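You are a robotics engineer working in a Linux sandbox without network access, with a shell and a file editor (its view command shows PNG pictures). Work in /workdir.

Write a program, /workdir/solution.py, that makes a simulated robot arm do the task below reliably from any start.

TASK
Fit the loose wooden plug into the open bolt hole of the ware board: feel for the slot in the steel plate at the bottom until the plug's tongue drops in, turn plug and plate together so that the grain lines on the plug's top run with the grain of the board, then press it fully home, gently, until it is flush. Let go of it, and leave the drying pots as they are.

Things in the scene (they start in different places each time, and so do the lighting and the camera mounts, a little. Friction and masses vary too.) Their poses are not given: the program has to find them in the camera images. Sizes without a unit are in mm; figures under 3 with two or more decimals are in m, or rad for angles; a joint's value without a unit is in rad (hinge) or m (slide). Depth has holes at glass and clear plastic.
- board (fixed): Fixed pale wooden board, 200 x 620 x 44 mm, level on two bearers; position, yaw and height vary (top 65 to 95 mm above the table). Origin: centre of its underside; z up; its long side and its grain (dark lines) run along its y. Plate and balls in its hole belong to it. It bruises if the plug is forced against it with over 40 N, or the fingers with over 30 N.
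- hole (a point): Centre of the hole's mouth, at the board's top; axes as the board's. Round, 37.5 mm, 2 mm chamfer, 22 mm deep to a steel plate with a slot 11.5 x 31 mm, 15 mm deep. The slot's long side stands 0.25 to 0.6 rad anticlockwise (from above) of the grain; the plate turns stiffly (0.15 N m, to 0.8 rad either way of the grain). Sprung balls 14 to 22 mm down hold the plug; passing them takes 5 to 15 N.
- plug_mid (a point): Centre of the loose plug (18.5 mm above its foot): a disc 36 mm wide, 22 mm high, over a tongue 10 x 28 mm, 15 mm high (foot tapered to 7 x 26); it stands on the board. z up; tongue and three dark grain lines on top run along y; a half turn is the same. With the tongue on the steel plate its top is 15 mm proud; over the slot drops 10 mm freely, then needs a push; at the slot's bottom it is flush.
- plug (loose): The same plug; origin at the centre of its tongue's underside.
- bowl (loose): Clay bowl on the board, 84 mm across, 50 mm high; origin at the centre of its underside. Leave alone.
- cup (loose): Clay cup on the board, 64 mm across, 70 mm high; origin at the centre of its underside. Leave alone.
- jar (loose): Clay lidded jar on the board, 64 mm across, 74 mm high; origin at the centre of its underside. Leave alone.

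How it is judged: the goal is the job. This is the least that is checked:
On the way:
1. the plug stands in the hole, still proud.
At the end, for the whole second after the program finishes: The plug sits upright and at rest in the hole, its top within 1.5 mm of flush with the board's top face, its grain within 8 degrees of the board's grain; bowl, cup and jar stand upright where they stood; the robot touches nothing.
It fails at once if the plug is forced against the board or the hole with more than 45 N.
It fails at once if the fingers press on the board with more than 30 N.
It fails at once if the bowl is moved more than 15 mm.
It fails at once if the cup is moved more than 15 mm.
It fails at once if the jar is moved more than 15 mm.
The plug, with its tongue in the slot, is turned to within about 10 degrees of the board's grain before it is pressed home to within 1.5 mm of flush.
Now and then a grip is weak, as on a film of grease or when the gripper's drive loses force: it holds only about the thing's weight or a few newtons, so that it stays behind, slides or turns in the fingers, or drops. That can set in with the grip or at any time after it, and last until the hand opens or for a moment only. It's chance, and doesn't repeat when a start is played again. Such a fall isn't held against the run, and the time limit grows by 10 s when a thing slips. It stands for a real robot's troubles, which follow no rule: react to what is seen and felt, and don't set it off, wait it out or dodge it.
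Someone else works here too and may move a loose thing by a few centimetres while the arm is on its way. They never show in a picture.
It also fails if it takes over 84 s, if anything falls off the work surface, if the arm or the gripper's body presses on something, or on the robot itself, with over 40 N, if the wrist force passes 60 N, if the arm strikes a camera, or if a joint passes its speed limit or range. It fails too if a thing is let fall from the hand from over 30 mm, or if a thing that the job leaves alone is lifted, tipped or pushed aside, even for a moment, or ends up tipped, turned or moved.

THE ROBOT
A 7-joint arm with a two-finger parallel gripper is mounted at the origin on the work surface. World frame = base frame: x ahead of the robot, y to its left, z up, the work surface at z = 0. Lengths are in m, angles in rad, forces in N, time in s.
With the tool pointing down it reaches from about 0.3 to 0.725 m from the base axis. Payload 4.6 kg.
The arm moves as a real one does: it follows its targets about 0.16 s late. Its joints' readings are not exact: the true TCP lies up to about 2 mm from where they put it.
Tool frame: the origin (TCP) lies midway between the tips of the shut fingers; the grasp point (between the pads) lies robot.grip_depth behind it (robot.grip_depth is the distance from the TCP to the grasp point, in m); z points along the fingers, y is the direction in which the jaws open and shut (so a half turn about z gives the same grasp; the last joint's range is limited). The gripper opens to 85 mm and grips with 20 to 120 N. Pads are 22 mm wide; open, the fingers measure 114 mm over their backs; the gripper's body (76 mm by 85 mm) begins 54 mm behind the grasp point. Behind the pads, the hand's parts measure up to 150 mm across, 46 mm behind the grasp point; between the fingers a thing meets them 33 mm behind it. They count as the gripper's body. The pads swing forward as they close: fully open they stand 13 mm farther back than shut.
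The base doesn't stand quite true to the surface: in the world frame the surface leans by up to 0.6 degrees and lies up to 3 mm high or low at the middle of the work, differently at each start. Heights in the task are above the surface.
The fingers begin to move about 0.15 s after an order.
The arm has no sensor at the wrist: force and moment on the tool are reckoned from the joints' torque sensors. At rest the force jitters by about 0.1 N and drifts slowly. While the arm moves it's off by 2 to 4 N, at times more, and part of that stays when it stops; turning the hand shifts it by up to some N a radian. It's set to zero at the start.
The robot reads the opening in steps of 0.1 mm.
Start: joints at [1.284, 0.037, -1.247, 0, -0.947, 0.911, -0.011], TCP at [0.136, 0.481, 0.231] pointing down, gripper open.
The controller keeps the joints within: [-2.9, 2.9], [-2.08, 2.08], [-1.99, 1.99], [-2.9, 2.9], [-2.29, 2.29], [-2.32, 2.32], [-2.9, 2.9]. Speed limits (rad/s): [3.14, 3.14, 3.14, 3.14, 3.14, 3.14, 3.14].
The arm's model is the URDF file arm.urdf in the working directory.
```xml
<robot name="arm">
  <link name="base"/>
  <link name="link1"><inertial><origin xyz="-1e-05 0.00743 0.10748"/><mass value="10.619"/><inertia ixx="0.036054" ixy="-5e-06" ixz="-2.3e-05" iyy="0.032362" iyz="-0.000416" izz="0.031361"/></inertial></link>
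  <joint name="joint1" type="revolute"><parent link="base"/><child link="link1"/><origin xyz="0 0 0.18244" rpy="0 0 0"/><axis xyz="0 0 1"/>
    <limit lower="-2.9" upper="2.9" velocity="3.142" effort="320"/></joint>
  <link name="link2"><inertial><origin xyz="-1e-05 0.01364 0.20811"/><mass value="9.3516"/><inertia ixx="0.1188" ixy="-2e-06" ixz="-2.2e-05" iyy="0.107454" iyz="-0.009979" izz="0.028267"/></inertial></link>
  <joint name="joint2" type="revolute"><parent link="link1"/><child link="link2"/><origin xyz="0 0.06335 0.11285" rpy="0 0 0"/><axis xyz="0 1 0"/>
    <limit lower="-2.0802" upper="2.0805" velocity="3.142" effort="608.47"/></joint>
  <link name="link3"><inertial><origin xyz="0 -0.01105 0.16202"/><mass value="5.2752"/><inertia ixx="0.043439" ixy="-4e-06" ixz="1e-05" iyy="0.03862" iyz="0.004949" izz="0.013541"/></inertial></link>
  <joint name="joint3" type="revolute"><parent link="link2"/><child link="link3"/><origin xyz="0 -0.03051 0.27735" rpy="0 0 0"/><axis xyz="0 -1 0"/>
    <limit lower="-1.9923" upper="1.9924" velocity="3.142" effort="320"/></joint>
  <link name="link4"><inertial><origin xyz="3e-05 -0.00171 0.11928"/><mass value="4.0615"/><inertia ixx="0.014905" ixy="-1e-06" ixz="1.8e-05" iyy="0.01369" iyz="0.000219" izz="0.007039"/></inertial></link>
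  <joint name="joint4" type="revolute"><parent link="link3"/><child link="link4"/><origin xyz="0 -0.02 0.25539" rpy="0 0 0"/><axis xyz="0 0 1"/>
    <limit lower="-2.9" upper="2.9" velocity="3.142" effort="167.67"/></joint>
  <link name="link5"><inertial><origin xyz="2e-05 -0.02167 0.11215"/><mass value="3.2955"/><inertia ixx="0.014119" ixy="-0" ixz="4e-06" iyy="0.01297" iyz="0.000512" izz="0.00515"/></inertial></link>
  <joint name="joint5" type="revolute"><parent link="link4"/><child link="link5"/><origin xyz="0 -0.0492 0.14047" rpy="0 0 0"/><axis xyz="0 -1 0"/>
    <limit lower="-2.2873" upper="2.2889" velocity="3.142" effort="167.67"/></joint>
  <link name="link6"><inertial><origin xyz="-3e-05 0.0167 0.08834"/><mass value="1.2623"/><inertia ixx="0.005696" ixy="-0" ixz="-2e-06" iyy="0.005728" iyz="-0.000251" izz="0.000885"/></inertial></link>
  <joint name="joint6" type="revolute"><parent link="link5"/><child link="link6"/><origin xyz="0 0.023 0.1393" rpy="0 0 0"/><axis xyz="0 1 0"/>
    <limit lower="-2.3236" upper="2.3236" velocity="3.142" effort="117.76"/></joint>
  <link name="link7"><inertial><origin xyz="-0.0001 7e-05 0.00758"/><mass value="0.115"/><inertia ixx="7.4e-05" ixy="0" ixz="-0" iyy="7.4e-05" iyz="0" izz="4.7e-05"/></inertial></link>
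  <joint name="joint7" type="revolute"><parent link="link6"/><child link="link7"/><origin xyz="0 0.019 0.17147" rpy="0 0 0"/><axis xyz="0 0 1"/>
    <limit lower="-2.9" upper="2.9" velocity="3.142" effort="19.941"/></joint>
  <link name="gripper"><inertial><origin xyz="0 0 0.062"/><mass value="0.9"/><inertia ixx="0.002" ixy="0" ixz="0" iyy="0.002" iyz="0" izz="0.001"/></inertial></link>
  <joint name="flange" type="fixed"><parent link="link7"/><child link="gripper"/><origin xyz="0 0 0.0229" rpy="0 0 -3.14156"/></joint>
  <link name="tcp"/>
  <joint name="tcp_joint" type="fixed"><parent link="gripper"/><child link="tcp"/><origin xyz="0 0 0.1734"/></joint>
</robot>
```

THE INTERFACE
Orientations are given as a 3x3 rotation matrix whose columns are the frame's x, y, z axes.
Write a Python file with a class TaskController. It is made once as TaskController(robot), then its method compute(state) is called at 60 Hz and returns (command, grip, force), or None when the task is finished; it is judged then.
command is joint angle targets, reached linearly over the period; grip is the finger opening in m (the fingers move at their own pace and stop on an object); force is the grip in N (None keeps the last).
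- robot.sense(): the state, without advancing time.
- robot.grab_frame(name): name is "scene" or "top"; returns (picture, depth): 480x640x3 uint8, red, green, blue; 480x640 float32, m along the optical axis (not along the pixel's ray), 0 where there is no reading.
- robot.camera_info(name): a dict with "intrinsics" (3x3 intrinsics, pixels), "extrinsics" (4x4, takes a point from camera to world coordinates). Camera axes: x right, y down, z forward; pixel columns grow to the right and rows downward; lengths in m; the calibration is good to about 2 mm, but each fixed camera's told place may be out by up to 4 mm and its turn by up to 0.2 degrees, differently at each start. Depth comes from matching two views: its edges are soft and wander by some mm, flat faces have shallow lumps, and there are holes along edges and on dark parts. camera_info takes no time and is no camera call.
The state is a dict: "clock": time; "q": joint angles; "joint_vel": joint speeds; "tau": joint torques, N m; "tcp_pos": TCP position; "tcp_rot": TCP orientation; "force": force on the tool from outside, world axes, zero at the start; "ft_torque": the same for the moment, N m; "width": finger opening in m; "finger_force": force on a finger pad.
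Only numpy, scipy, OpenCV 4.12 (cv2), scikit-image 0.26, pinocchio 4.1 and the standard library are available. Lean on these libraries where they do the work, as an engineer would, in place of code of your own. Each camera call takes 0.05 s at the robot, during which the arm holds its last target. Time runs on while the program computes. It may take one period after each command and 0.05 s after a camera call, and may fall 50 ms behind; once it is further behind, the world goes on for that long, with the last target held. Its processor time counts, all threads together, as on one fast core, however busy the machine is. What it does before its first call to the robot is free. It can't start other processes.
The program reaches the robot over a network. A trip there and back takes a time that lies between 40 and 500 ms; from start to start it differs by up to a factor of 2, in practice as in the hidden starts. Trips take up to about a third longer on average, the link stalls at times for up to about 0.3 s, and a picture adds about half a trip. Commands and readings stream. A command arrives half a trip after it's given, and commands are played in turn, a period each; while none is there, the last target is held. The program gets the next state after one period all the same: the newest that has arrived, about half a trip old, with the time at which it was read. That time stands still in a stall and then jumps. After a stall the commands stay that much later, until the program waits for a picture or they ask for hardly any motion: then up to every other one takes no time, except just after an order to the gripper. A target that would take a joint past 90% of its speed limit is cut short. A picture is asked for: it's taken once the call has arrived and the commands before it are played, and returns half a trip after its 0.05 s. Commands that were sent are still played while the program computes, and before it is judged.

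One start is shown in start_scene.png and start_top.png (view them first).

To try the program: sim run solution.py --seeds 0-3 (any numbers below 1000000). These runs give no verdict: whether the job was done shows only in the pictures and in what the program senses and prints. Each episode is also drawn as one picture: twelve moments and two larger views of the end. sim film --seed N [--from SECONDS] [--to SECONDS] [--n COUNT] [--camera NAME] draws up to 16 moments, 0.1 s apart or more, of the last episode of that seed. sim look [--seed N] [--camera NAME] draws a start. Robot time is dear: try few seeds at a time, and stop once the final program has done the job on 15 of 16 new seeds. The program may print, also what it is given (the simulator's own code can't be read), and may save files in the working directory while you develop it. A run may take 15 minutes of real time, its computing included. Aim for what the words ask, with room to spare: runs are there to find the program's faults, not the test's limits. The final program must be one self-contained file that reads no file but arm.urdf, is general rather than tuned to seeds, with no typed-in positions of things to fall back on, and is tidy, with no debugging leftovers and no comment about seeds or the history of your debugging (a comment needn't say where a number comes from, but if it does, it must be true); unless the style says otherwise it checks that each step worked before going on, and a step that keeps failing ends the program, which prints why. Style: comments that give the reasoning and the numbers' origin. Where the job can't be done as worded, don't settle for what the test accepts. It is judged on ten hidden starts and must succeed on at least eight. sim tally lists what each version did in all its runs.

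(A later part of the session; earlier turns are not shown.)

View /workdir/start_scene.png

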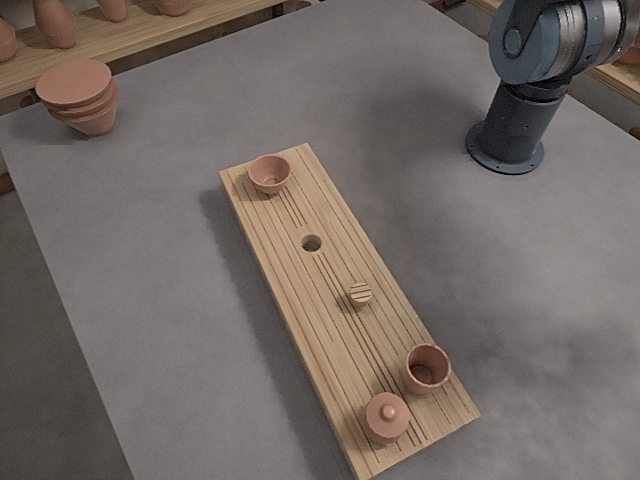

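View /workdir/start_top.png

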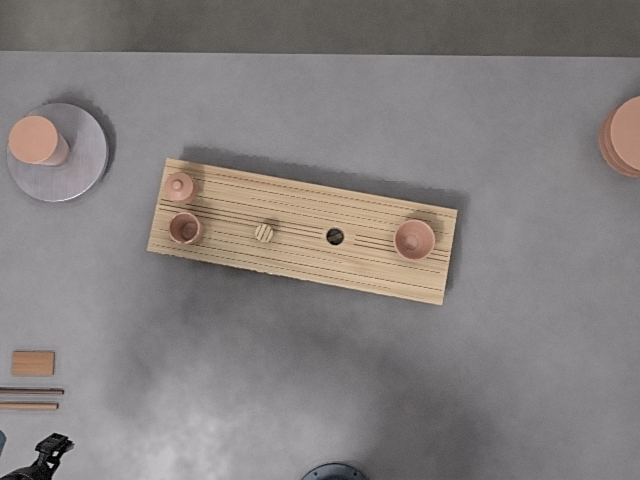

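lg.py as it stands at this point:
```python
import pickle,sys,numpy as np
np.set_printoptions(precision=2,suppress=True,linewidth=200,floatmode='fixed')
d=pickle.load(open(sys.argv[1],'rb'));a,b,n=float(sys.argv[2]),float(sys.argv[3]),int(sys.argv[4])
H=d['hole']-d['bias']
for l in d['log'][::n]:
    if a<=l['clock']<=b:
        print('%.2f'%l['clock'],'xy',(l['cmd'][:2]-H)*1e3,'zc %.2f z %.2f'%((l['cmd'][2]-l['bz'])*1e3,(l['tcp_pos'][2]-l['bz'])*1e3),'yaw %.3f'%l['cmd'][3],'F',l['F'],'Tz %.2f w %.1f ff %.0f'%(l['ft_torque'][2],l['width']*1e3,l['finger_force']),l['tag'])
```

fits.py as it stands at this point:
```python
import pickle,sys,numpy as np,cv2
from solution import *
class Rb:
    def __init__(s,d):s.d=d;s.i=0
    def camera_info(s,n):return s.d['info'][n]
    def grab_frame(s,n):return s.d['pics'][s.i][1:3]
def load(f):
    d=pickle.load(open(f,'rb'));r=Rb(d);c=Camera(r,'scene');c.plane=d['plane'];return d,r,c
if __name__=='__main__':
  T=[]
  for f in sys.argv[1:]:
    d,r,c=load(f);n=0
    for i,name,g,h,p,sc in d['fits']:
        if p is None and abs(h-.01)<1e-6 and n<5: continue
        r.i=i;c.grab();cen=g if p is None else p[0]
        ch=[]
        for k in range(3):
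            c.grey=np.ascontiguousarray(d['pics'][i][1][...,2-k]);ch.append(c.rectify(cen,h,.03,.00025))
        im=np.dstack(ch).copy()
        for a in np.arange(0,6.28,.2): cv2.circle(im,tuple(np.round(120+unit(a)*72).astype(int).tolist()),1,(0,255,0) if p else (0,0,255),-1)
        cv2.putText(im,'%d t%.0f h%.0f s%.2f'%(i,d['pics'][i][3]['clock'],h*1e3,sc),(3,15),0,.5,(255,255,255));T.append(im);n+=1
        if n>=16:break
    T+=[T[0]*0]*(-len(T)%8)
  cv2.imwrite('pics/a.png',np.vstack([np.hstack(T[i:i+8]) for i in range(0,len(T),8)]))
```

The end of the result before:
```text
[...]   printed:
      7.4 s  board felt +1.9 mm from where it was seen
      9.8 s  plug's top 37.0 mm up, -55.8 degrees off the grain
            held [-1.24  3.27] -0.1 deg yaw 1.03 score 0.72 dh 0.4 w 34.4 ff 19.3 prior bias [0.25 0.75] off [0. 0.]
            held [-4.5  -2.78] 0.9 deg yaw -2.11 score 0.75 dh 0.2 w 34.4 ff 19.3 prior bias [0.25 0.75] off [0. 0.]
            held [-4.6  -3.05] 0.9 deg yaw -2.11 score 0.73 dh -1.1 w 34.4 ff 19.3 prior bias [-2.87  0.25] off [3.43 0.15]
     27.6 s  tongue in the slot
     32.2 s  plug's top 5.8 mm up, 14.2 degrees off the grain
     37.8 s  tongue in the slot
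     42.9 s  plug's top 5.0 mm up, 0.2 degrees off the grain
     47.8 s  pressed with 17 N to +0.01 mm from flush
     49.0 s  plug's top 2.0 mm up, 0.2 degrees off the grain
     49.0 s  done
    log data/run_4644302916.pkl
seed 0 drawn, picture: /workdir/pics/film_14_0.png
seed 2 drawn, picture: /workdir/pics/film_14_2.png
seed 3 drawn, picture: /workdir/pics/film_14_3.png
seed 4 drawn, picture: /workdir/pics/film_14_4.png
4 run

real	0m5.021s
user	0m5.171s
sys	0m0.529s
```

```bash
cd /workdir; python lg.py data/run_4640360961.pkl 20 51 15; echo; python lg.py data/run_4644302916.pkl 13 41 15; python fits.py data/run_4640360961.pkl data/run_4644302916.pkl; sim film --seed 0 --from 20 --to 72 --n 16
```

View /workdir/pics/a.png

```text
20.12 xy [-6.12 15.51] zc 33.80 z 33.75 yaw -2.299 F [-1.70 -3.01 -1.89] Tz 0.02 w 33.8 ff 30 enter_hole/move
20.38 xy [-0.85  1.35] zc 33.80 z 33.75 yaw -2.299 F [-2.16 -1.41 -1.39] Tz -0.00 w 33.8 ff 30 enter_hole/move
20.62 xy [-0.26 -0.22] zc 33.80 z 33.78 yaw -2.299 F [-0.98 -2.30 -1.36] Tz 0.04 w 33.8 ff 30 enter_hole/see_held_plug/see_held_plug/look/settle/wait_for
20.88 xy [-0.26 -0.22] zc 33.80 z 33.83 yaw -2.299 F [-1.91 -1.90 -1.53] Tz -0.01 w 33.8 ff 30 enter_hole/see_held_plug/see_held_plug/look/settle/wait_for
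21.42 xy [-0.26 -0.22] zc 33.72 z 33.80 yaw -2.299 F [ 0.14 -0.14  0.07] Tz 0.01 w 33.8 ff 30 set_down/lower
21.68 xy [-0.26 -0.22] zc 32.86 z 33.76 yaw -2.299 F [-0.06 -0.05  0.09] Tz 0.01 w 33.8 ff 30 set_down/lower
21.92 xy [-0.26 -0.22] zc 32.66 z 33.56 yaw -2.299 F [0.43 0.09 0.53] Tz 0.00 w 33.8 ff 30 set_down/lower
22.18 xy [-0.26 -0.22] zc 31.93 z 32.83 yaw -2.299 F [ 0.35 -0.10  0.12] Tz 0.02 w 33.8 ff 30 set_down/lower
22.43 xy [-0.26 -0.22] zc 31.18 z 32.08 yaw -2.299 F [0.05 0.54 0.82] Tz -0.01 w 33.8 ff 30 set_down/lower
22.68 xy [-0.26 -0.22] zc 30.40 z 31.30 yaw -2.299 F [-0.11 -0.27  0.66] Tz 0.00 w 33.8 ff 30 set_down/lower
22.92 xy [-0.26 -0.22] zc 29.64 z 30.54 yaw -2.299 F [0.37 0.50 0.62] Tz -0.00 w 33.8 ff 30 set_down/lower
23.17 xy [-0.26 -0.22] zc 28.88 z 29.78 yaw -2.299 F [0.89 0.58 0.31] Tz 0.01 w 33.8 ff 30 set_down/lower
23.43 xy [-0.26 -0.22] zc 28.08 z 28.98 yaw -2.299 F [ 1.19  0.02 -0.05] Tz 0.03 w 33.8 ff 30 set_down/lower
23.68 xy [-0.26 -0.22] zc 27.29 z 28.19 yaw -2.299 F [ 1.15  0.59 -0.22] Tz 0.01 w 33.8 ff 30 set_down/lower
23.92 xy [-0.26 -0.22] zc 26.54 z 27.44 yaw -2.299 F [0.01 0.60 0.60] Tz -0.01 w 33.8 ff 30 set_down/lower
24.17 xy [-0.26 -0.22] zc 25.76 z 26.66 yaw -2.299 F [0.16 0.38 0.16] Tz 0.00 w 33.8 ff 30 set_down/lower
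24.43 xy [-0.26 -0.22] zc 24.96 z 25.86 yaw -2.299 F [-0.38  1.19  0.73] Tz -0.04 w 33.8 ff 30 set_down/lower
24.68 xy [-0.26 -0.22] zc 24.17 z 25.07 yaw -2.299 F [0.21 0.48 0.39] Tz -0.01 w 33.8 ff 30 set_down/lower
24.92 xy [-0.26 -0.22] zc 23.43 z 24.33 yaw -2.299 F [-0.33  0.39 -0.12] Tz -0.02 w 33.8 ff 30 set_down/lower
25.18 xy [-0.26 -0.22] zc 22.63 z 23.53 yaw -2.299 F [-0.41  1.11  0.26] Tz -0.03 w 33.8 ff 30 set_down/lower
25.42 xy [-0.26 -0.22] zc 21.88 z 22.78 yaw -2.299 F [-0.15  0.74  0.18] Tz -0.02 w 33.8 ff 30 set_down/lower
25.67 xy [-0.26 -0.22] zc 21.10 z 22.00 yaw -2.299 F [-0.02  0.37  0.11] Tz -0.02 w 33.8 ff 30 set_down/lower
25.92 xy [-0.26 -0.22] zc 20.33 z 21.23 yaw -2.299 F [0.24 0.03 0.70] Tz 0.01 w 33.8 ff 30 set_down/lower
26.18 xy [-0.26 -0.22] zc 19.53 z 20.43 yaw -2.299 F [ 0.48  0.76 -0.08] Tz -0.01 w 33.8 ff 30 set_down/lower
26.42 xy [-0.26 -0.22] zc 18.78 z 19.68 yaw -2.299 F [ 0.19  0.35 -0.01] Tz -0.00 w 33.8 ff 30 set_down/lower
26.68 xy [-0.26 -0.22] zc 17.98 z 18.88 yaw -2.299 F [ 0.55  0.58 -0.12] Tz -0.00 w 33.8 ff 30 set_down/lower
26.93 xy [-0.26 -0.22] zc 17.20 z 18.10 yaw -2.299 F [ 0.69 -0.38  0.41] Tz 0.04 w 33.8 ff 30 set_down/lower
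27.18 xy [-0.26 -0.22] zc 16.42 z 17.32 yaw -2.299 F [ 0.82 -0.77 -0.03] Tz 0.05 w 33.8 ff 30 set_down/lower
27.43 xy [-0.26 -0.22] zc 15.64 z 16.54 yaw -2.299 F [-0.18 -0.86 -0.38] Tz 0.03 w 33.8 ff 30 set_down/lower
27.68 xy [-0.26 -0.22] zc 14.86 z 15.75 yaw -2.299 F [-0.39 -0.95 -0.88] Tz 0.03 w 33.8 ff 30 set_down/lower
27.93 xy [-0.26 -0.22] zc 14.10 z 15.00 yaw -2.299 F [-0.14 -1.92 -0.04] Tz 0.06 w 33.8 ff 30 set_down/lower
28.18 xy [-0.26 -0.22] zc 13.32 z 14.22 yaw -2.299 F [-0.38 -1.09 -0.13] Tz 0.03 w 33.8 ff 30 set_down/lower
28.43 xy [-0.26 -0.22] zc 12.52 z 13.42 yaw -2.299 F [ 0.44 -0.93 -0.08] Tz 0.04 w 33.8 ff 30 set_down/lower
28.68 xy [-0.26 -0.22] zc 11.77 z 12.67 yaw -2.299 F [ 0.65 -0.23 -0.16] Tz 0.02 w 33.8 ff 30 set_down/lower
28.92 xy [-0.26 -0.22] zc 11.02 z 11.92 yaw -2.299 F [ 0.82 -0.02 -0.55] Tz 0.02 w 33.8 ff 30 set_down/lower
29.17 xy [-0.26 -0.22] zc 10.23 z 11.13 yaw -2.299 F [ 0.41  0.59 -0.01] Tz -0.01 w 33.8 ff 30 set_down/lower
29.42 xy [-0.26 -0.22] zc 9.45 z 10.35 yaw -2.299 F [0.21 0.23 0.69] Tz 0.01 w 33.8 ff 30 set_down/lower
29.68 xy [-0.26 -0.22] zc 8.66 z 9.56 yaw -2.299 F [1.08 0.53 0.62] Tz 0.01 w 33.8 ff 30 set_down/lower
29.92 xy [-0.26 -0.22] zc 7.95 z 8.85 yaw -2.299 F [0.95 0.42 1.52] Tz 0.02 w 33.8 ff 30 set_down/lower
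30.17 xy [-0.26 -0.22] zc 7.30 z 8.06 yaw -2.299 F [ 0.63 -0.15  1.70] Tz 0.03 w 33.8 ff 30 set_down/lower
30.42 xy [-0.26 -0.22] zc 7.30 z 7.57 yaw -2.299 F [ 0.37 -0.57  3.70] Tz 0.04 w 33.8 ff 30 set_down/lower
30.68 xy [-0.26 -0.22] zc 7.50 z 7.49 yaw -2.299 F [-0.30 -1.02  5.71] Tz 0.03 w 33.8 ff 30 withdraw/release/slide_fingers
30.92 xy [-0.26 -0.22] zc 7.50 z 7.47 yaw -2.299 F [-0.45 -0.74  6.34] Tz 0.03 w 33.8 ff 30 withdraw/release/set_opening/wait_for
31.18 xy [-0.26 -0.22] zc 7.50 z 7.25 yaw -2.299 F [0.71 0.00 1.03] Tz 0.02 w 47.7 ff 0 withdraw/release/set_opening/wait_for
31.43 xy [-0.26 -0.22] zc 7.50 z 7.25 yaw -2.299 F [0.69 0.05 0.85] Tz 0.02 w 82.7 ff 0 withdraw/release/set_opening/wait_for
31.67 xy [-0.26 -0.22] zc 20.66 z 7.24 yaw -2.299 F [ 0.70 -0.04  0.86] Tz 0.02 w 85.0 ff 0 withdraw/hover/move
31.92 xy [-0.26 -0.22] zc 55.82 z 17.14 yaw -2.299 F [ 1.01  0.63 -1.33] Tz -0.00 w 85.0 ff 0 withdraw/hover/move
32.17 xy [-0.26 -0.22] zc 67.00 z 50.83 yaw -2.299 F [ 0.29 -0.04  0.34] Tz -0.01 w 85.0 ff 0 withdraw/hover/move
32.42 xy [-0.26 -0.22] zc 67.00 z 65.75 yaw -2.142 F [-0.41 -0.43  0.62] Tz -0.01 w 85.0 ff 0 withdraw/hover/move
32.67 xy [-0.26 -0.22] zc 67.00 z 66.71 yaw -2.100 F [ 0.15 -0.27  0.71] Tz 0.01 w 85.0 ff 0 find_plug/look/settle/wait_for
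33.21 xy [-0.26 -0.22] zc 67.00 z 66.97 yaw -2.099 F [0.97 0.73 0.91] Tz -0.01 w 85.0 ff 0 grip_in_hole/move
33.45 xy [-0.26 -0.22] zc 67.00 z 67.00 yaw -2.042 F [0.79 0.21 0.67] Tz -0.01 w 85.0 ff 0 grip_in_hole/move
33.70 xy [-0.24 -0.20] zc 67.00 z 66.99 yaw -1.824 F [-0.02  0.50 -0.66] Tz -0.04 w 85.0 ff 0 grip_in_hole/move
33.95 xy [-0.21 -0.17] zc 67.00 z 67.02 yaw -1.419 F [ 1.06 -0.70 -0.11] Tz -0.02 w 85.0 ff 0 grip_in_hole/move
34.21 xy [-0.16 -0.13] zc 67.00 z 67.06 yaw -0.871 F [ 1.57 -0.40  0.10] Tz -0.03 w 85.0 ff 0 grip_in_hole/move
34.45 xy [-0.11 -0.09] zc 67.00 z 67.13 yaw -0.266 F [ 1.32 -1.14  0.37] Tz -0.07 w 85.0 ff 0 grip_in_hole/move
34.70 xy [-0.06 -0.05] zc 67.00 z 67.18 yaw 0.295 F [ 2.32 -0.86  0.21] Tz -0.09 w 85.0 ff 0 grip_in_hole/move
34.95 xy [-0.03 -0.02] zc 67.00 z 67.25 yaw 0.722 F [ 3.23 -0.02  0.33] Tz -0.09 w 85.0 ff 0 grip_in_hole/move
35.20 xy [-0.01 -0.01] zc 67.00 z 67.29 yaw 0.966 F [3.26 0.43 0.35] Tz -0.06 w 85.0 ff 0 grip_in_hole/move
35.45 xy [-0.00 -0.00] zc 67.00 z 67.32 yaw 1.040 F [2.43 0.81 0.50] Tz -0.05 w 85.0 ff 0 grip_in_hole/move
35.71 xy [0.00 0.00] zc 63.36 z 67.32 yaw 1.042 F [3.30 0.61 1.31] Tz -0.08 w 85.0 ff 0 grip_in_hole/move
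35.95 xy [0.00 0.00] zc 32.36 z 65.05 yaw 1.042 F [2.51 1.29 1.26] Tz -0.03 w 85.0 ff 0 grip_in_hole/move
36.21 xy [0.00 0.00] zc 8.49 z 37.12 yaw 1.042 F [2.22 1.58 0.77] Tz 0.01 w 85.0 ff 0 grip_in_hole/move
36.46 xy [0.00 0.00] zc 7.76 z 11.55 yaw 1.042 F [2.19 1.63 0.70] Tz 0.01 w 85.0 ff 0 grip_in_hole/settle/wait_for
36.71 xy [0.00 0.00] zc 7.76 z 8.18 yaw 1.042 F [3.07 0.86 0.67] Tz -0.05 w 85.0 ff 0 grip_in_hole/settle/wait_for
36.95 xy [0.00 0.00] zc 7.76 z 7.87 yaw 1.042 F [2.69 0.60 0.65] Tz -0.05 w 85.0 ff 0 grip_in_hole/tare/wait
37.20 xy [0.00 0.00] zc 7.76 z 7.78 yaw 1.042 F [0.49 0.43 0.16] Tz -0.06 w 85.0 ff 0 grip_in_hole/grasp/wait
37.45 xy [0.00 0.00] zc 7.76 z 7.77 yaw 1.042 F [0.47 0.24 0.45] Tz -0.05 w 57.4 ff 0 grip_in_hole/grasp/slide_fingers
37.71 xy [0.00 0.00] zc 7.76 z 7.78 yaw 1.042 F [0.56 0.31 0.19] Tz -0.06 w 42.3 ff 0 grip_in_hole/grasp/slide_fingers
37.96 xy [0.00 0.00] zc 7.76 z 7.82 yaw 1.042 F [-1.11  0.84 11.10] Tz -0.04 w 34.1 ff 29 grip_in_hole/grasp/wait
38.20 xy [0.00 0.00] zc 7.68 z 7.83 yaw 1.042 F [-1.67  0.86 11.35] Tz -0.04 w 34.1 ff 29 seat_and_turn/lower
38.46 xy [0.00 0.00] zc 6.93 z 7.83 yaw 1.042 F [-1.58  0.84 11.44] Tz -0.04 w 34.1 ff 29 seat_and_turn/lower
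38.71 xy [-0.00  0.00] zc 6.88 z 7.78 yaw 1.042 F [-2.97  1.22 14.26] Tz -0.06 w 34.1 ff 29 seat_and_turn/lower
38.96 xy [-0.01  0.00] zc 7.35 z 7.75 yaw 1.075 F [-3.08  1.21 14.79] Tz -0.04 w 34.1 ff 29 seat_and_turn/turn_plug
39.20 xy [-0.01  0.00] zc 7.41 z 7.81 yaw 1.125 F [-0.16  0.05 13.85] Tz -0.06 w 34.1 ff 29 seat_and_turn/turn_plug
39.46 xy [-0.01  0.00] zc 7.39 z 7.79 yaw 1.175 F [-0.34  1.02 12.94] Tz -0.05 w 34.1 ff 29 seat_and_turn/turn_plug
39.70 xy [-0.01  0.00] zc 7.40 z 7.80 yaw 1.225 F [-0.62  0.46 13.60] Tz -0.06 w 34.1 ff 29 seat_and_turn/turn_plug
39.95 xy [-0.01  0.00] zc 7.39 z 7.79 yaw 1.275 F [-1.98  0.28 13.38] Tz -0.01 w 34.1 ff 29 seat_and_turn/turn_plug
40.21 xy [-0.01  0.00] zc 7.39 z 7.79 yaw 1.325 F [-1.23  0.23 11.90] Tz -0.03 w 34.1 ff 29 seat_and_turn/turn_plug
40.45 xy [-0.01  0.00] zc 7.39 z 7.79 yaw 1.374 F [-0.37 -0.06 12.05] Tz -0.06 w 34.1 ff 29 seat_and_turn/turn_plug
40.70 xy [-0.01  0.00] zc 7.39 z 7.79 yaw 1.424 F [-2.18  0.96 12.27] Tz 0.05 w 34.1 ff 29 seat_and_turn/turn_plug
40.95 xy [-0.01  0.00] zc 7.40 z 7.80 yaw 1.474 F [-0.29  1.37 11.45] Tz -0.03 w 34.1 ff 29 seat_and_turn/turn_plug
41.20 xy [-0.01  0.00] zc 7.39 z 7.79 yaw 1.524 F [-0.31  0.55 10.58] Tz -0.04 w 34.1 ff 29 seat_and_turn/turn_plug
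41.46 xy [-0.01  0.00] zc 7.39 z 7.79 yaw 1.574 F [-0.31  0.73 10.52] Tz -0.04 w 34.1 ff 29 seat_and_turn/turn_plug
41.71 xy [-0.01  0.00] zc 7.39 z 7.79 yaw 1.624 F [-1.80  0.54 10.76] Tz 0.03 w 34.1 ff 29 seat_and_turn/turn_plug
41.95 xy [-0.01  0.00] zc 7.38 z 7.78 yaw 1.674 F [-1.44  0.61 11.08] Tz 0.03 w 34.1 ff 29 seat_and_turn/turn_plug
42.20 xy [-0.01  0.00] zc 7.39 z 7.79 yaw 1.724 F [-1.72  0.05  9.11] Tz 0.03 w 34.1 ff 29 seat_and_turn/turn_plug
42.45 xy [-0.01  0.00] zc 7.38 z 7.78 yaw 1.774 F [-1.01  2.06  7.60] Tz 0.00 w 34.1 ff 29 seat_and_turn/turn_plug
42.70 xy [-0.01  0.00] zc 7.37 z 7.77 yaw 1.823 F [-1.97  1.62  7.50] Tz 0.05 w 33.9 ff 29 seat_and_turn/turn_plug
42.95 xy [-0.01  0.00] zc 7.37 z 7.77 yaw 1.873 F [-2.10  0.91  4.83] Tz 0.06 w 33.9 ff 29 seat_and_turn/turn_plug
43.20 xy [-0.01  0.00] zc 7.25 z 7.65 yaw 1.923 F [-1.27  1.92  6.36] Tz 0.01 w 33.9 ff 29 seat_and_turn/turn_plug
43.45 xy [-0.01  0.00] zc 6.89 z 7.29 yaw 1.973 F [-1.33  1.14  2.45] Tz 0.03 w 33.9 ff 30 seat_and_turn/turn_plug
43.71 xy [-0.01  0.00] zc 5.99 z 6.89 yaw 1.980 F [-1.43  1.07 -0.56] Tz 0.08 w 33.9 ff 30 seat_and_turn/lower
43.95 xy [-0.01  0.00] zc 5.24 z 6.14 yaw 1.980 F [-0.22  2.33  0.61] Tz 0.06 w 33.9 ff 30 seat_and_turn/lower
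44.20 xy [-0.01  0.00] zc 4.59 z 5.49 yaw 1.980 F [0.61 2.85 1.95] Tz 0.09 w 33.9 ff 30 seat_and_turn/lower
44.45 xy [-0.01  0.00] zc 4.02 z 4.92 yaw 1.980 F [-0.08  2.04  5.59] Tz 0.15 w 33.9 ff 30 seat_and_turn/lower
44.71 xy [-0.01  0.00] zc 3.63 z 4.53 yaw 1.980 F [-0.59  1.56  7.72] Tz 0.15 w 33.9 ff 31 seat_and_turn/lower
44.95 xy [-0.01  0.00] zc 3.45 z 4.35 yaw 1.980 F [-1.55  1.65 11.02] Tz 0.16 w 33.9 ff 31 seat_and_turn/lower
45.21 xy [-0.01  0.00] zc 3.34 z 4.24 yaw 1.980 F [-2.04  1.41 12.41] Tz 0.16 w 33.9 ff 31 seat_and_turn/lower
45.45 xy [-0.01  0.00] zc 3.28 z 4.18 yaw 1.980 F [-2.30  1.82 13.03] Tz 0.15 w 33.9 ff 31 seat_and_turn/lower
45.70 xy [-0.01  0.00] zc 3.25 z 4.15 yaw 1.980 F [-2.41  1.59 13.27] Tz 0.16 w 33.9 ff 31 seat_and_turn/lower
45.96 xy [-0.01  0.00] zc 3.22 z 4.12 yaw 1.980 F [-2.29  1.63 13.57] Tz 0.15 w 33.9 ff 31 seat_and_turn/lower
46.20 xy [-0.01  0.00] zc 3.71 z 4.11 yaw 2.015 F [-2.56  1.66 13.59] Tz 0.16 w 33.9 ff 31 seat_and_turn/turn_plug
46.46 xy [-0.00  0.01] zc 2.99 z 3.47 yaw 2.056 F [ 3.44  1.53 -1.24] Tz 0.10 w 33.9 ff 30 seat_and_turn/lower
46.71 xy [0.00 0.01] zc 2.20 z 3.08 yaw 2.056 F [2.20 1.28 1.13] Tz 0.06 w 33.9 ff 30 seat_and_turn/lower
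46.95 xy [0.00 0.01] zc 1.39 z 2.29 yaw 2.056 F [1.59 1.51 0.22] Tz 0.04 w 33.9 ff 30 seat_and_turn/lower
47.20 xy [0.00 0.01] zc 1.20 z 1.48 yaw 2.056 F [ 1.51  1.79 -0.32] Tz 0.05 w 33.9 ff 30 seat_and_turn/lower
47.45 xy [0.00 0.01] zc 1.20 z 1.21 yaw 1.977 F [ 0.71  1.42 -0.30] Tz 0.07 w 33.9 ff 30 seat_and_turn/turn_plug
47.70 xy [0.00 0.01] zc 1.20 z 1.22 yaw 1.892 F [ 2.12  1.31 -0.53] Tz 0.20 w 33.9 ff 30 seat_and_turn/turn_plug
47.96 xy [0.02 0.03] zc 1.20 z 1.23 yaw 1.807 F [ 2.73  3.01 -0.61] Tz 0.16 w 33.9 ff 30 seat_and_turn/turn_plug
48.20 xy [0.03 0.04] zc 1.20 z 1.23 yaw 1.790 F [ 2.34  1.56 -1.13] Tz 0.18 w 33.9 ff 30 seat_and_turn/settle/wait_for
48.45 xy [0.06 0.06] zc 1.20 z 1.21 yaw 1.838 F [3.59 2.92 0.60] Tz 0.15 w 33.9 ff 30 seat_and_turn/turn_plug
48.71 xy [0.07 0.07] zc 1.20 z 1.12 yaw 1.844 F [-0.19  1.44  0.42] Tz 0.06 w 33.9 ff 30 seat_and_turn/settle/wait_for
48.96 xy [0.07 0.07] zc 1.20 z 1.08 yaw 1.844 F [-1.31  1.57 -0.03] Tz 0.03 w 33.9 ff 30 withdraw/release/slide_fingers
49.21 xy [0.07 0.07] zc 1.20 z 1.09 yaw 1.844 F [-0.69  1.33  0.15] Tz 0.02 w 39.6 ff 0 withdraw/release/set_opening/wait_for
49.46 xy [0.07 0.07] zc 1.20 z 1.09 yaw 1.844 F [-0.78  1.25  0.68] Tz 0.02 w 69.5 ff 0 withdraw/release/set_opening/wait_for
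49.71 xy [0.07 0.07] zc 4.79 z 1.09 yaw 1.844 F [-0.78  1.06  0.48] Tz 0.03 w 85.0 ff 0 withdraw/hover/move
49.96 xy [0.07 0.07] zc 36.78 z 3.55 yaw 1.844 F [-0.87  1.47 -0.81] Tz 0.03 w 85.0 ff 0 withdraw/hover/move
50.21 xy [0.07 0.07] zc 65.18 z 31.86 yaw 1.844 F [-1.06  1.11 -0.31] Tz 0.03 w 85.0 ff 0 withdraw/hover/move
50.45 xy [0.07 0.07] zc 67.00 z 60.90 yaw 1.815 F [-0.77  0.34 -0.38] Tz 0.02 w 85.0 ff 0 withdraw/hover/move
50.70 xy [0.07 0.07] zc 67.00 z 66.45 yaw 1.474 F [-1.26  1.97 -0.95] Tz 0.06 w 85.0 ff 0 withdraw/hover/move
50.95 xy [0.07 0.07] zc 67.00 z 66.73 yaw 1.094 F [-0.58  0.82 -0.24] Tz -0.01 w 85.0 ff 0 withdraw/hover/move

13.22 xy [ 44.22 106.17] zc 29.30 z 29.30 yaw 0.262 F [-0.30  2.62 -0.11] Tz -0.14 w 42.6 ff 0 pick_up/grasp/slide_fingers
13.47 xy [ 44.22 106.17] zc 29.30 z 29.40 yaw 0.262 F [-2.05  2.33 14.68] Tz -0.14 w 34.1 ff 28 pick_up/grasp/wait
13.72 xy [ 44.22 106.17] zc 29.32 z 29.24 yaw 0.262 F [-0.40  3.08 -0.36] Tz -0.16 w 34.2 ff 24 pick_up/move
13.97 xy [ 44.22 106.17] zc 33.80 z 29.24 yaw 0.266 F [-0.22  3.21 -0.56] Tz -0.15 w 34.4 ff 19 pick_up/move
14.22 xy [ 44.22 106.17] zc 33.80 z 32.65 yaw 0.512 F [ 0.12  2.89 -1.34] Tz -0.13 w 34.4 ff 19 pick_up/move
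14.46 xy [ 44.22 106.17] zc 33.80 z 33.23 yaw 0.928 F [-0.21  1.42 -0.70] Tz -0.07 w 34.4 ff 19 pick_up/move
14.72 xy [ 44.22 106.17] zc 33.80 z 33.24 yaw 1.031 F [-0.31  0.19 -1.55] Tz 0.05 w 34.4 ff 19 pick_up/see_held_plug/see_held_plug/look/settle/wait_for
14.96 xy [ 44.22 106.17] zc 33.80 z 33.26 yaw 1.031 F [ 0.36 -1.45 -1.56] Tz 0.09 w 34.4 ff 19 pick_up/see_held_plug/see_held_plug/look/settle/wait_for
15.52 xy [ 44.22 106.17] zc 33.80 z 33.79 yaw 1.026 F [ 0.03 -1.42 -1.37] Tz 0.06 w 34.4 ff 19 pick_up/move
15.77 xy [ 44.22 106.17] zc 33.80 z 33.79 yaw 0.934 F [ 0.12 -0.93 -1.16] Tz 0.06 w 34.4 ff 19 pick_up/move
16.02 xy [ 44.22 106.17] zc 33.80 z 33.80 yaw 0.665 F [-0.63 -0.30 -1.70] Tz 0.02 w 34.4 ff 19 pick_up/move
16.26 xy [ 44.22 106.17] zc 33.80 z 33.80 yaw 0.215 F [-1.41 -0.45 -2.04] Tz -0.00 w 34.4 ff 19 pick_up/move
16.52 xy [ 44.22 106.17] zc 33.80 z 33.79 yaw -0.357 F [-0.30  2.51 -0.99] Tz -0.12 w 34.4 ff 19 pick_up/move
16.77 xy [ 44.22 106.17] zc 33.80 z 33.80 yaw -0.960 F [ 0.69  3.76 -1.38] Tz -0.28 w 34.4 ff 19 pick_up/move
17.02 xy [ 44.22 106.17] zc 33.80 z 33.80 yaw -1.493 F [ 2.80  4.14 -0.75] Tz -0.42 w 34.4 ff 19 pick_up/move
17.26 xy [ 44.22 106.17] zc 33.80 z 33.80 yaw -1.875 F [ 4.43  3.83 -1.31] Tz -0.46 w 34.4 ff 19 pick_up/move
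17.52 xy [ 44.22 106.17] zc 33.80 z 33.80 yaw -2.068 F [ 6.04  3.60 -1.27] Tz -0.48 w 34.4 ff 19 pick_up/move
17.77 xy [ 44.22 106.17] zc 33.80 z 33.80 yaw -2.110 F [ 6.44  1.75 -1.30] Tz -0.49 w 34.4 ff 19 pick_up/move
18.30 xy [ 44.20 106.13] zc 33.80 z 33.78 yaw -2.111 F [ 6.36  1.28 -1.13] Tz -0.44 w 34.4 ff 19 enter_hole/move
18.54 xy [41.26 98.98] zc 33.80 z 33.88 yaw -2.111 F [ 6.78  0.63 -1.11] Tz -0.46 w 34.4 ff 19 enter_hole/move
18.79 xy [31.19 74.61] zc 33.80 z 34.20 yaw -2.111 F [ 6.09  2.96 -0.23] Tz -0.42 w 34.4 ff 19 enter_hole/move
19.05 xy [17.24 40.79] zc 33.80 z 33.81 yaw -2.111 F [ 6.49  1.96 -0.98] Tz -0.44 w 34.4 ff 19 enter_hole/move
19.29 xy [ 5.95 13.45] zc 33.80 z 33.78 yaw -2.111 F [ 6.71  1.59 -1.45] Tz -0.51 w 34.4 ff 19 enter_hole/move
19.55 xy [1.67 3.08] zc 33.80 z 33.80 yaw -2.111 F [ 6.01  2.53 -0.97] Tz -0.46 w 34.4 ff 19 enter_hole/move
19.80 xy [1.53 2.74] zc 33.80 z 33.79 yaw -2.111 F [ 5.17  2.55 -0.86] Tz -0.39 w 34.4 ff 19 enter_hole/see_held_plug/see_held_plug/look/settle/wait_for
20.32 xy [1.52 2.74] zc 33.80 z 33.79 yaw -2.109 F [ 5.83  2.93 -0.94] Tz -0.43 w 34.4 ff 19 enter_hole/move
20.57 xy [0.84 2.97] zc 33.80 z 33.79 yaw -1.893 F [ 6.15  2.38 -0.82] Tz -0.44 w 34.4 ff 19 enter_hole/move
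20.82 xy [-0.26  3.35] zc 33.79 z 33.78 yaw -1.542 F [ 6.00  2.32 -0.42] Tz -0.43 w 34.4 ff 19 enter_hole/move
21.07 xy [-0.43  3.41] zc 33.64 z 33.79 yaw -1.489 F [ 4.17  3.20 -0.41] Tz -0.39 w 34.4 ff 19 enter_hole/move
21.31 xy [-0.43  3.41] zc 28.32 z 33.61 yaw -1.489 F [ 4.73  3.18 -0.49] Tz -0.45 w 34.4 ff 19 enter_hole/move
21.57 xy [-0.43  3.41] zc 19.69 z 29.25 yaw -1.489 F [ 3.96  4.17 -0.02] Tz -0.49 w 34.4 ff 19 enter_hole/move
21.82 xy [-0.43  3.41] zc 17.30 z 20.75 yaw -1.489 F [ 4.72  3.71 -0.02] Tz -0.46 w 34.4 ff 19 enter_hole/settle/wait_for
22.06 xy [-0.43  3.41] zc 17.30 z 17.60 yaw -1.489 F [ 5.82  4.51 -0.57] Tz -0.52 w 34.4 ff 19 enter_hole/settle/wait_for
22.32 xy [-0.43  3.41] zc 17.05 z 17.36 yaw -1.489 F [-0.02  0.20  0.12] Tz -0.52 w 34.4 ff 19 enter_hole/lower
22.57 xy [-0.43  3.41] zc 16.18 z 17.08 yaw -1.489 F [-0.10  0.15  0.03] Tz -0.50 w 34.4 ff 19 enter_hole/lower
22.82 xy [-0.43  3.41] zc 15.33 z 16.23 yaw -1.489 F [-0.30  0.01 -0.28] Tz -0.51 w 34.4 ff 19 enter_hole/lower
23.07 xy [-0.43  3.41] zc 14.52 z 15.42 yaw -1.489 F [ 0.19 -0.38  0.16] Tz -0.50 w 34.4 ff 19 enter_hole/lower
23.32 xy [-0.43  3.41] zc 13.70 z 14.60 yaw -1.489 F [-0.89 -0.75  1.17] Tz -0.43 w 34.4 ff 19 enter_hole/lower
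23.57 xy [-0.43  3.41] zc 12.90 z 13.80 yaw -1.489 F [-0.51 -1.00  0.56] Tz -0.44 w 34.4 ff 19 enter_hole/lower
23.82 xy [-0.43  3.41] zc 12.09 z 12.99 yaw -1.489 F [-1.26 -1.45  0.06] Tz -0.41 w 34.4 ff 19 enter_hole/lower
24.06 xy [-0.43  3.41] zc 11.31 z 12.21 yaw -1.489 F [-1.64 -0.90  0.32] Tz -0.41 w 34.4 ff 19 enter_hole/lower
24.32 xy [-0.43  3.41] zc 10.48 z 11.38 yaw -1.489 F [-1.31 -0.79  0.44] Tz -0.42 w 34.4 ff 19 enter_hole/lower
24.57 xy [-0.43  3.41] zc 9.70 z 10.59 yaw -1.489 F [-0.89 -0.60 -0.01] Tz -0.43 w 34.4 ff 19 enter_hole/lower
24.82 xy [-0.43  3.41] zc 9.30 z 9.80 yaw -1.489 F [-0.12 -0.39 -0.13] Tz -0.47 w 34.4 ff 19 enter_hole/lower
25.07 xy [-0.43  3.41] zc 8.55 z 9.34 yaw -1.489 F [-0.67 -0.36 -0.28] Tz -0.45 w 34.4 ff 19 seat_and_turn/lower
25.32 xy [-0.43  3.41] zc 7.81 z 8.71 yaw -1.489 F [-1.13 -0.72 -0.48] Tz -0.40 w 34.4 ff 19 seat_and_turn/lower
25.57 xy [-0.43  3.41] zc 7.02 z 7.92 yaw -1.489 F [-0.44 -1.22 -0.27] Tz -0.44 w 34.4 ff 19 seat_and_turn/lower
25.82 xy [-0.43  3.41] zc 6.22 z 7.12 yaw -1.489 F [ 0.34 -0.62  0.27] Tz -0.48 w 34.4 ff 19 seat_and_turn/lower
26.07 xy [-0.43  3.41] zc 5.42 z 6.32 yaw -1.489 F [0.44 0.15 0.30] Tz -0.52 w 34.4 ff 19 seat_and_turn/lower
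26.32 xy [-0.43  3.41] zc 4.63 z 5.53 yaw -1.489 F [ 1.13  0.19 -0.02] Tz -0.51 w 34.4 ff 19 seat_and_turn/lower
26.57 xy [-0.43  3.41] zc 3.85 z 4.75 yaw -1.489 F [-0.18 -0.05  0.12] Tz -0.44 w 34.4 ff 19 seat_and_turn/lower
26.82 xy [-0.43  3.41] zc 3.06 z 3.96 yaw -1.489 F [-0.53  0.62  0.50] Tz -0.45 w 34.4 ff 19 seat_and_turn/lower
27.07 xy [-0.43  3.41] zc 2.23 z 3.13 yaw -1.489 F [-0.95  0.73  0.38] Tz -0.45 w 34.4 ff 19 seat_and_turn/lower
27.32 xy [-0.43  3.41] zc 1.39 z 2.29 yaw -1.489 F [0.13 0.45 1.32] Tz -0.47 w 34.4 ff 19 seat_and_turn/lower
27.57 xy [-0.43  3.41] zc 1.20 z 1.49 yaw -1.489 F [0.35 0.14 1.35] Tz -0.48 w 34.4 ff 19 seat_and_turn/lower
27.82 xy [-0.16  3.43] zc 1.20 z 1.20 yaw -1.570 F [ 0.24 -0.11  1.31] Tz -0.44 w 34.4 ff 19 seat_and_turn/turn_plug
28.06 xy [0.14 3.43] zc 1.20 z 0.84 yaw -1.656 F [-0.23 -1.18 -0.62] Tz -0.43 w 34.4 ff 19 seat_and_turn/turn_plug
28.32 xy [0.44 3.41] zc 1.21 z 0.43 yaw -1.743 F [ 1.36 -1.29  0.44] Tz -0.42 w 34.4 ff 19 seat_and_turn/turn_plug
28.57 xy [0.73 3.36] zc 1.21 z 0.40 yaw -1.829 F [ 0.21 -2.16  1.20] Tz -0.33 w 34.4 ff 19 seat_and_turn/turn_plug
28.81 xy [1.01 3.28] zc 1.21 z 0.37 yaw -1.916 F [ 0.65 -1.20 -0.17] Tz -0.26 w 33.8 ff 30 seat_and_turn/turn_plug
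29.07 xy [1.18 3.22] zc 1.21 z 0.37 yaw -1.968 F [ 1.94  0.04 -0.22] Tz -0.37 w 33.8 ff 30 seat_and_turn/settle/wait_for
29.32 xy [1.18 3.22] zc 1.21 z 0.56 yaw -1.968 F [ 2.01 -2.67 -3.82] Tz -0.30 w 33.8 ff 30 seat_and_turn/settle/wait_for
29.57 xy [1.17 3.23] zc 1.21 z 0.97 yaw -1.962 F [-0.10 -2.08 -3.56] Tz -0.23 w 33.8 ff 30 seat_and_turn/turn_plug
29.82 xy [1.01 3.28] zc 1.21 z 1.06 yaw -1.914 F [-0.38 -1.45 -2.47] Tz -0.38 w 33.8 ff 30 seat_and_turn/settle/wait_for
30.07 xy [1.01 3.28] zc 1.21 z 1.07 yaw -1.914 F [ 0.17 -1.64 -0.72] Tz -0.44 w 33.8 ff 30 withdraw/release/slide_fingers
30.32 xy [1.01 3.28] zc 1.21 z 1.32 yaw -1.914 F [ 0.54 -0.71 -0.87] Tz -0.48 w 35.3 ff 5 withdraw/release/set_opening/wait_for
30.56 xy [1.01 3.28] zc 1.21 z 1.44 yaw -1.914 F [ 0.51 -0.38 -1.06] Tz -0.48 w 52.5 ff 0 withdraw/release/set_opening/wait_for
30.81 xy [1.01 3.28] zc 1.26 z 1.44 yaw -1.914 F [ 0.37 -0.14 -0.98] Tz -0.49 w 84.8 ff 0 withdraw/hover/move
31.07 xy [1.01 3.28] zc 18.73 z 1.51 yaw -1.914 F [ 0.57 -0.17 -1.47] Tz -0.48 w 85.0 ff 0 withdraw/hover/move
31.32 xy [1.01 3.28] zc 55.89 z 16.60 yaw -1.914 F [-0.01 -1.85 -0.52] Tz -0.42 w 85.0 ff 0 withdraw/hover/move
31.57 xy [1.01 3.28] zc 67.00 z 51.71 yaw -1.914 F [-0.07 -2.21  0.29] Tz -0.41 w 85.0 ff 0 withdraw/hover/move
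31.82 xy [1.01 3.28] zc 67.00 z 65.83 yaw -2.059 F [-0.38 -1.65 -0.68] Tz -0.38 w 85.0 ff 0 withdraw/hover/move
32.06 xy [1.01 3.28] zc 67.00 z 66.68 yaw -2.081 F [-0.52 -2.78  0.28] Tz -0.35 w 85.0 ff 0 find_plug/look/settle/wait_for
32.61 xy [1.01 3.28] zc 67.00 z 66.98 yaw -2.079 F [-0.18 -1.44 -2.29] Tz -0.40 w 85.0 ff 0 grip_in_hole/move
32.86 xy [0.98 3.20] zc 67.00 z 67.00 yaw -2.005 F [-0.80 -1.28 -2.08] Tz -0.35 w 85.0 ff 0 grip_in_hole/move
33.11 xy [0.91 2.95] zc 67.00 z 67.02 yaw -1.761 F [-0.35 -2.28 -0.36] Tz -0.43 w 85.0 ff 0 grip_in_hole/move
33.36 xy [0.77 2.50] zc 67.00 z 67.11 yaw -1.333 F [ 0.44 -0.90 -0.39] Tz -0.48 w 85.0 ff 0 grip_in_hole/move
33.61 xy [0.59 1.92] zc 67.00 z 67.24 yaw -0.772 F [-1.01 -0.70 -0.53] Tz -0.48 w 85.0 ff 0 grip_in_hole/move
33.85 xy [0.39 1.28] zc 66.99 z 67.44 yaw -0.168 F [-2.31  0.10 -0.80] Tz -0.36 w 85.0 ff 0 grip_in_hole/move
34.11 xy [0.22 0.71] zc 66.99 z 67.63 yaw 0.380 F [-4.36 -0.43 -0.86] Tz -0.22 w 85.0 ff 0 grip_in_hole/move
34.36 xy [0.09 0.29] zc 66.99 z 67.81 yaw 0.785 F [-4.97 -2.12 -0.10] Tz -0.03 w 85.0 ff 0 grip_in_hole/move
34.61 xy [0.02 0.06] zc 66.99 z 67.95 yaw 1.003 F [-5.22 -3.49  0.56] Tz 0.01 w 85.0 ff 0 grip_in_hole/move
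34.86 xy [0.00 0.00] zc 66.99 z 67.92 yaw 1.060 F [-5.91 -4.29 -0.96] Tz 0.03 w 85.0 ff 0 grip_in_hole/move
35.11 xy [0.00 0.00] zc 60.91 z 67.75 yaw 1.061 F [-5.66 -4.56  0.09] Tz 0.04 w 85.0 ff 0 grip_in_hole/move
35.36 xy [0.00 0.00] zc 26.14 z 62.18 yaw 1.061 F [-5.38 -4.62  0.03] Tz 0.08 w 85.0 ff 0 grip_in_hole/move
35.61 xy [0.00 0.00] zc 1.91 z 31.39 yaw 1.061 F [-5.49 -4.89 -0.05] Tz 0.07 w 85.0 ff 0 grip_in_hole/move
35.86 xy [0.00 0.00] zc 1.20 z 5.02 yaw 1.061 F [-6.06 -4.62 -0.10] Tz 0.02 w 85.0 ff 0 grip_in_hole/settle/wait_for
36.11 xy [0.00 0.00] zc 1.20 z 1.63 yaw 1.061 F [-5.11 -3.54  0.15] Tz 0.09 w 85.0 ff 0 grip_in_hole/settle/wait_for
36.36 xy [0.00 0.00] zc 1.20 z 1.32 yaw 1.061 F [-5.19 -3.81 -0.18] Tz 0.10 w 85.0 ff 0 grip_in_hole/tare/wait
36.61 xy [0.00 0.00] zc 1.20 z 1.22 yaw 1.061 F [ 0.19 -0.30  0.01] Tz 0.11 w 85.0 ff 0 grip_in_hole/grasp/wait
36.86 xy [0.00 0.00] zc 1.20 z 1.23 yaw 1.061 F [ 0.17 -0.22 -0.05] Tz 0.11 w 58.6 ff 0 grip_in_hole/grasp/slide_fingers
37.11 xy [0.00 0.00] zc 1.20 z 1.21 yaw 1.061 F [ 0.31 -0.24 -0.03] Tz 0.10 w 43.0 ff 0 grip_in_hole/grasp/slide_fingers
37.27 xy [0.00 0.00] zc 1.20 z 1.22 yaw 1.061 F [ 0.85 -0.52  0.73] Tz 0.09 w 36.5 ff 1 grip_in_hole/grasp/wait_for
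37.61 xy [0.00 0.00] zc 1.20 z 1.27 yaw 1.061 F [ 1.28 -0.30  0.94] Tz 0.10 w 32.6 ff 30 grip_in_hole/grasp/wait
37.86 xy [0.00 0.00] zc 1.20 z 1.26 yaw 1.027 F [ 1.23 -0.37  0.94] Tz 0.10 w 32.6 ff 30 seat_and_turn/turn_plug
38.11 xy [0.00 0.00] zc 1.20 z 1.26 yaw 0.941 F [ 1.42 -0.99  1.47] Tz 0.12 w 32.6 ff 30 seat_and_turn/turn_plug
38.36 xy [ 0.00 -0.00] zc 1.20 z 1.26 yaw 0.856 F [ 1.75 -2.28  2.22] Tz 0.22 w 32.6 ff 30 seat_and_turn/turn_plug
38.61 xy [ 0.01 -0.01] zc 1.20 z 1.26 yaw 0.770 F [ 2.44 -1.79  2.45] Tz 0.24 w 32.6 ff 30 seat_and_turn/turn_plug
38.86 xy [ 0.01 -0.01] zc 1.20 z 1.28 yaw 0.759 F [ 0.89 -1.36  1.32] Tz 0.14 w 32.6 ff 30 seat_and_turn/settle/wait_for
39.11 xy [ 0.01 -0.01] zc 1.20 z 1.28 yaw 0.759 F [ 3.05 -1.32  3.20] Tz 0.23 w 32.6 ff 30 seat_and_turn/settle/wait_for
39.36 xy [ 0.01 -0.01] zc 1.20 z 1.27 yaw 0.759 F [ 2.28 -1.09  2.91] Tz 0.17 w 32.6 ff 30 seat_and_turn/settle/wait_for
39.60 xy [ 0.01 -0.01] zc 1.20 z 1.28 yaw 0.759 F [ 2.38 -1.04  2.80] Tz 0.18 w 32.6 ff 30 seat_and_turn/settle/wait_for
39.86 xy [ 0.01 -0.01] zc 1.20 z 1.25 yaw 0.759 F [ 2.46 -0.99  3.50] Tz 0.18 w 32.6 ff 30 seat_and_turn/settle/wait_for
40.10 xy [ 0.01 -0.01] zc 1.20 z 1.26 yaw 0.759 F [ 2.88 -1.04  3.57] Tz 0.17 w 32.6 ff 30 seat_and_turn/settle/wait_for
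40.36 xy [ 0.03 -0.02] zc 1.20 z 1.25 yaw 0.812 F [ 3.99 -1.70  4.14] Tz 0.16 w 32.6 ff 30 seat_and_turn/settle/wait_for
40.60 xy [ 0.03 -0.02] zc 1.20 z 1.17 yaw 0.812 F [ 2.87 -2.09  3.82] Tz 0.05 w 32.6 ff 30 withdraw/release/slide_fingers
40.85 xy [ 0.03 -0.02] zc 1.20 z 1.13 yaw 0.812 F [ 2.48 -1.57  3.55] Tz 0.05 w 32.6 ff 30 withdraw/release/set_opening/wait_for
picture: /workdir/pics/part_0_0.png
```

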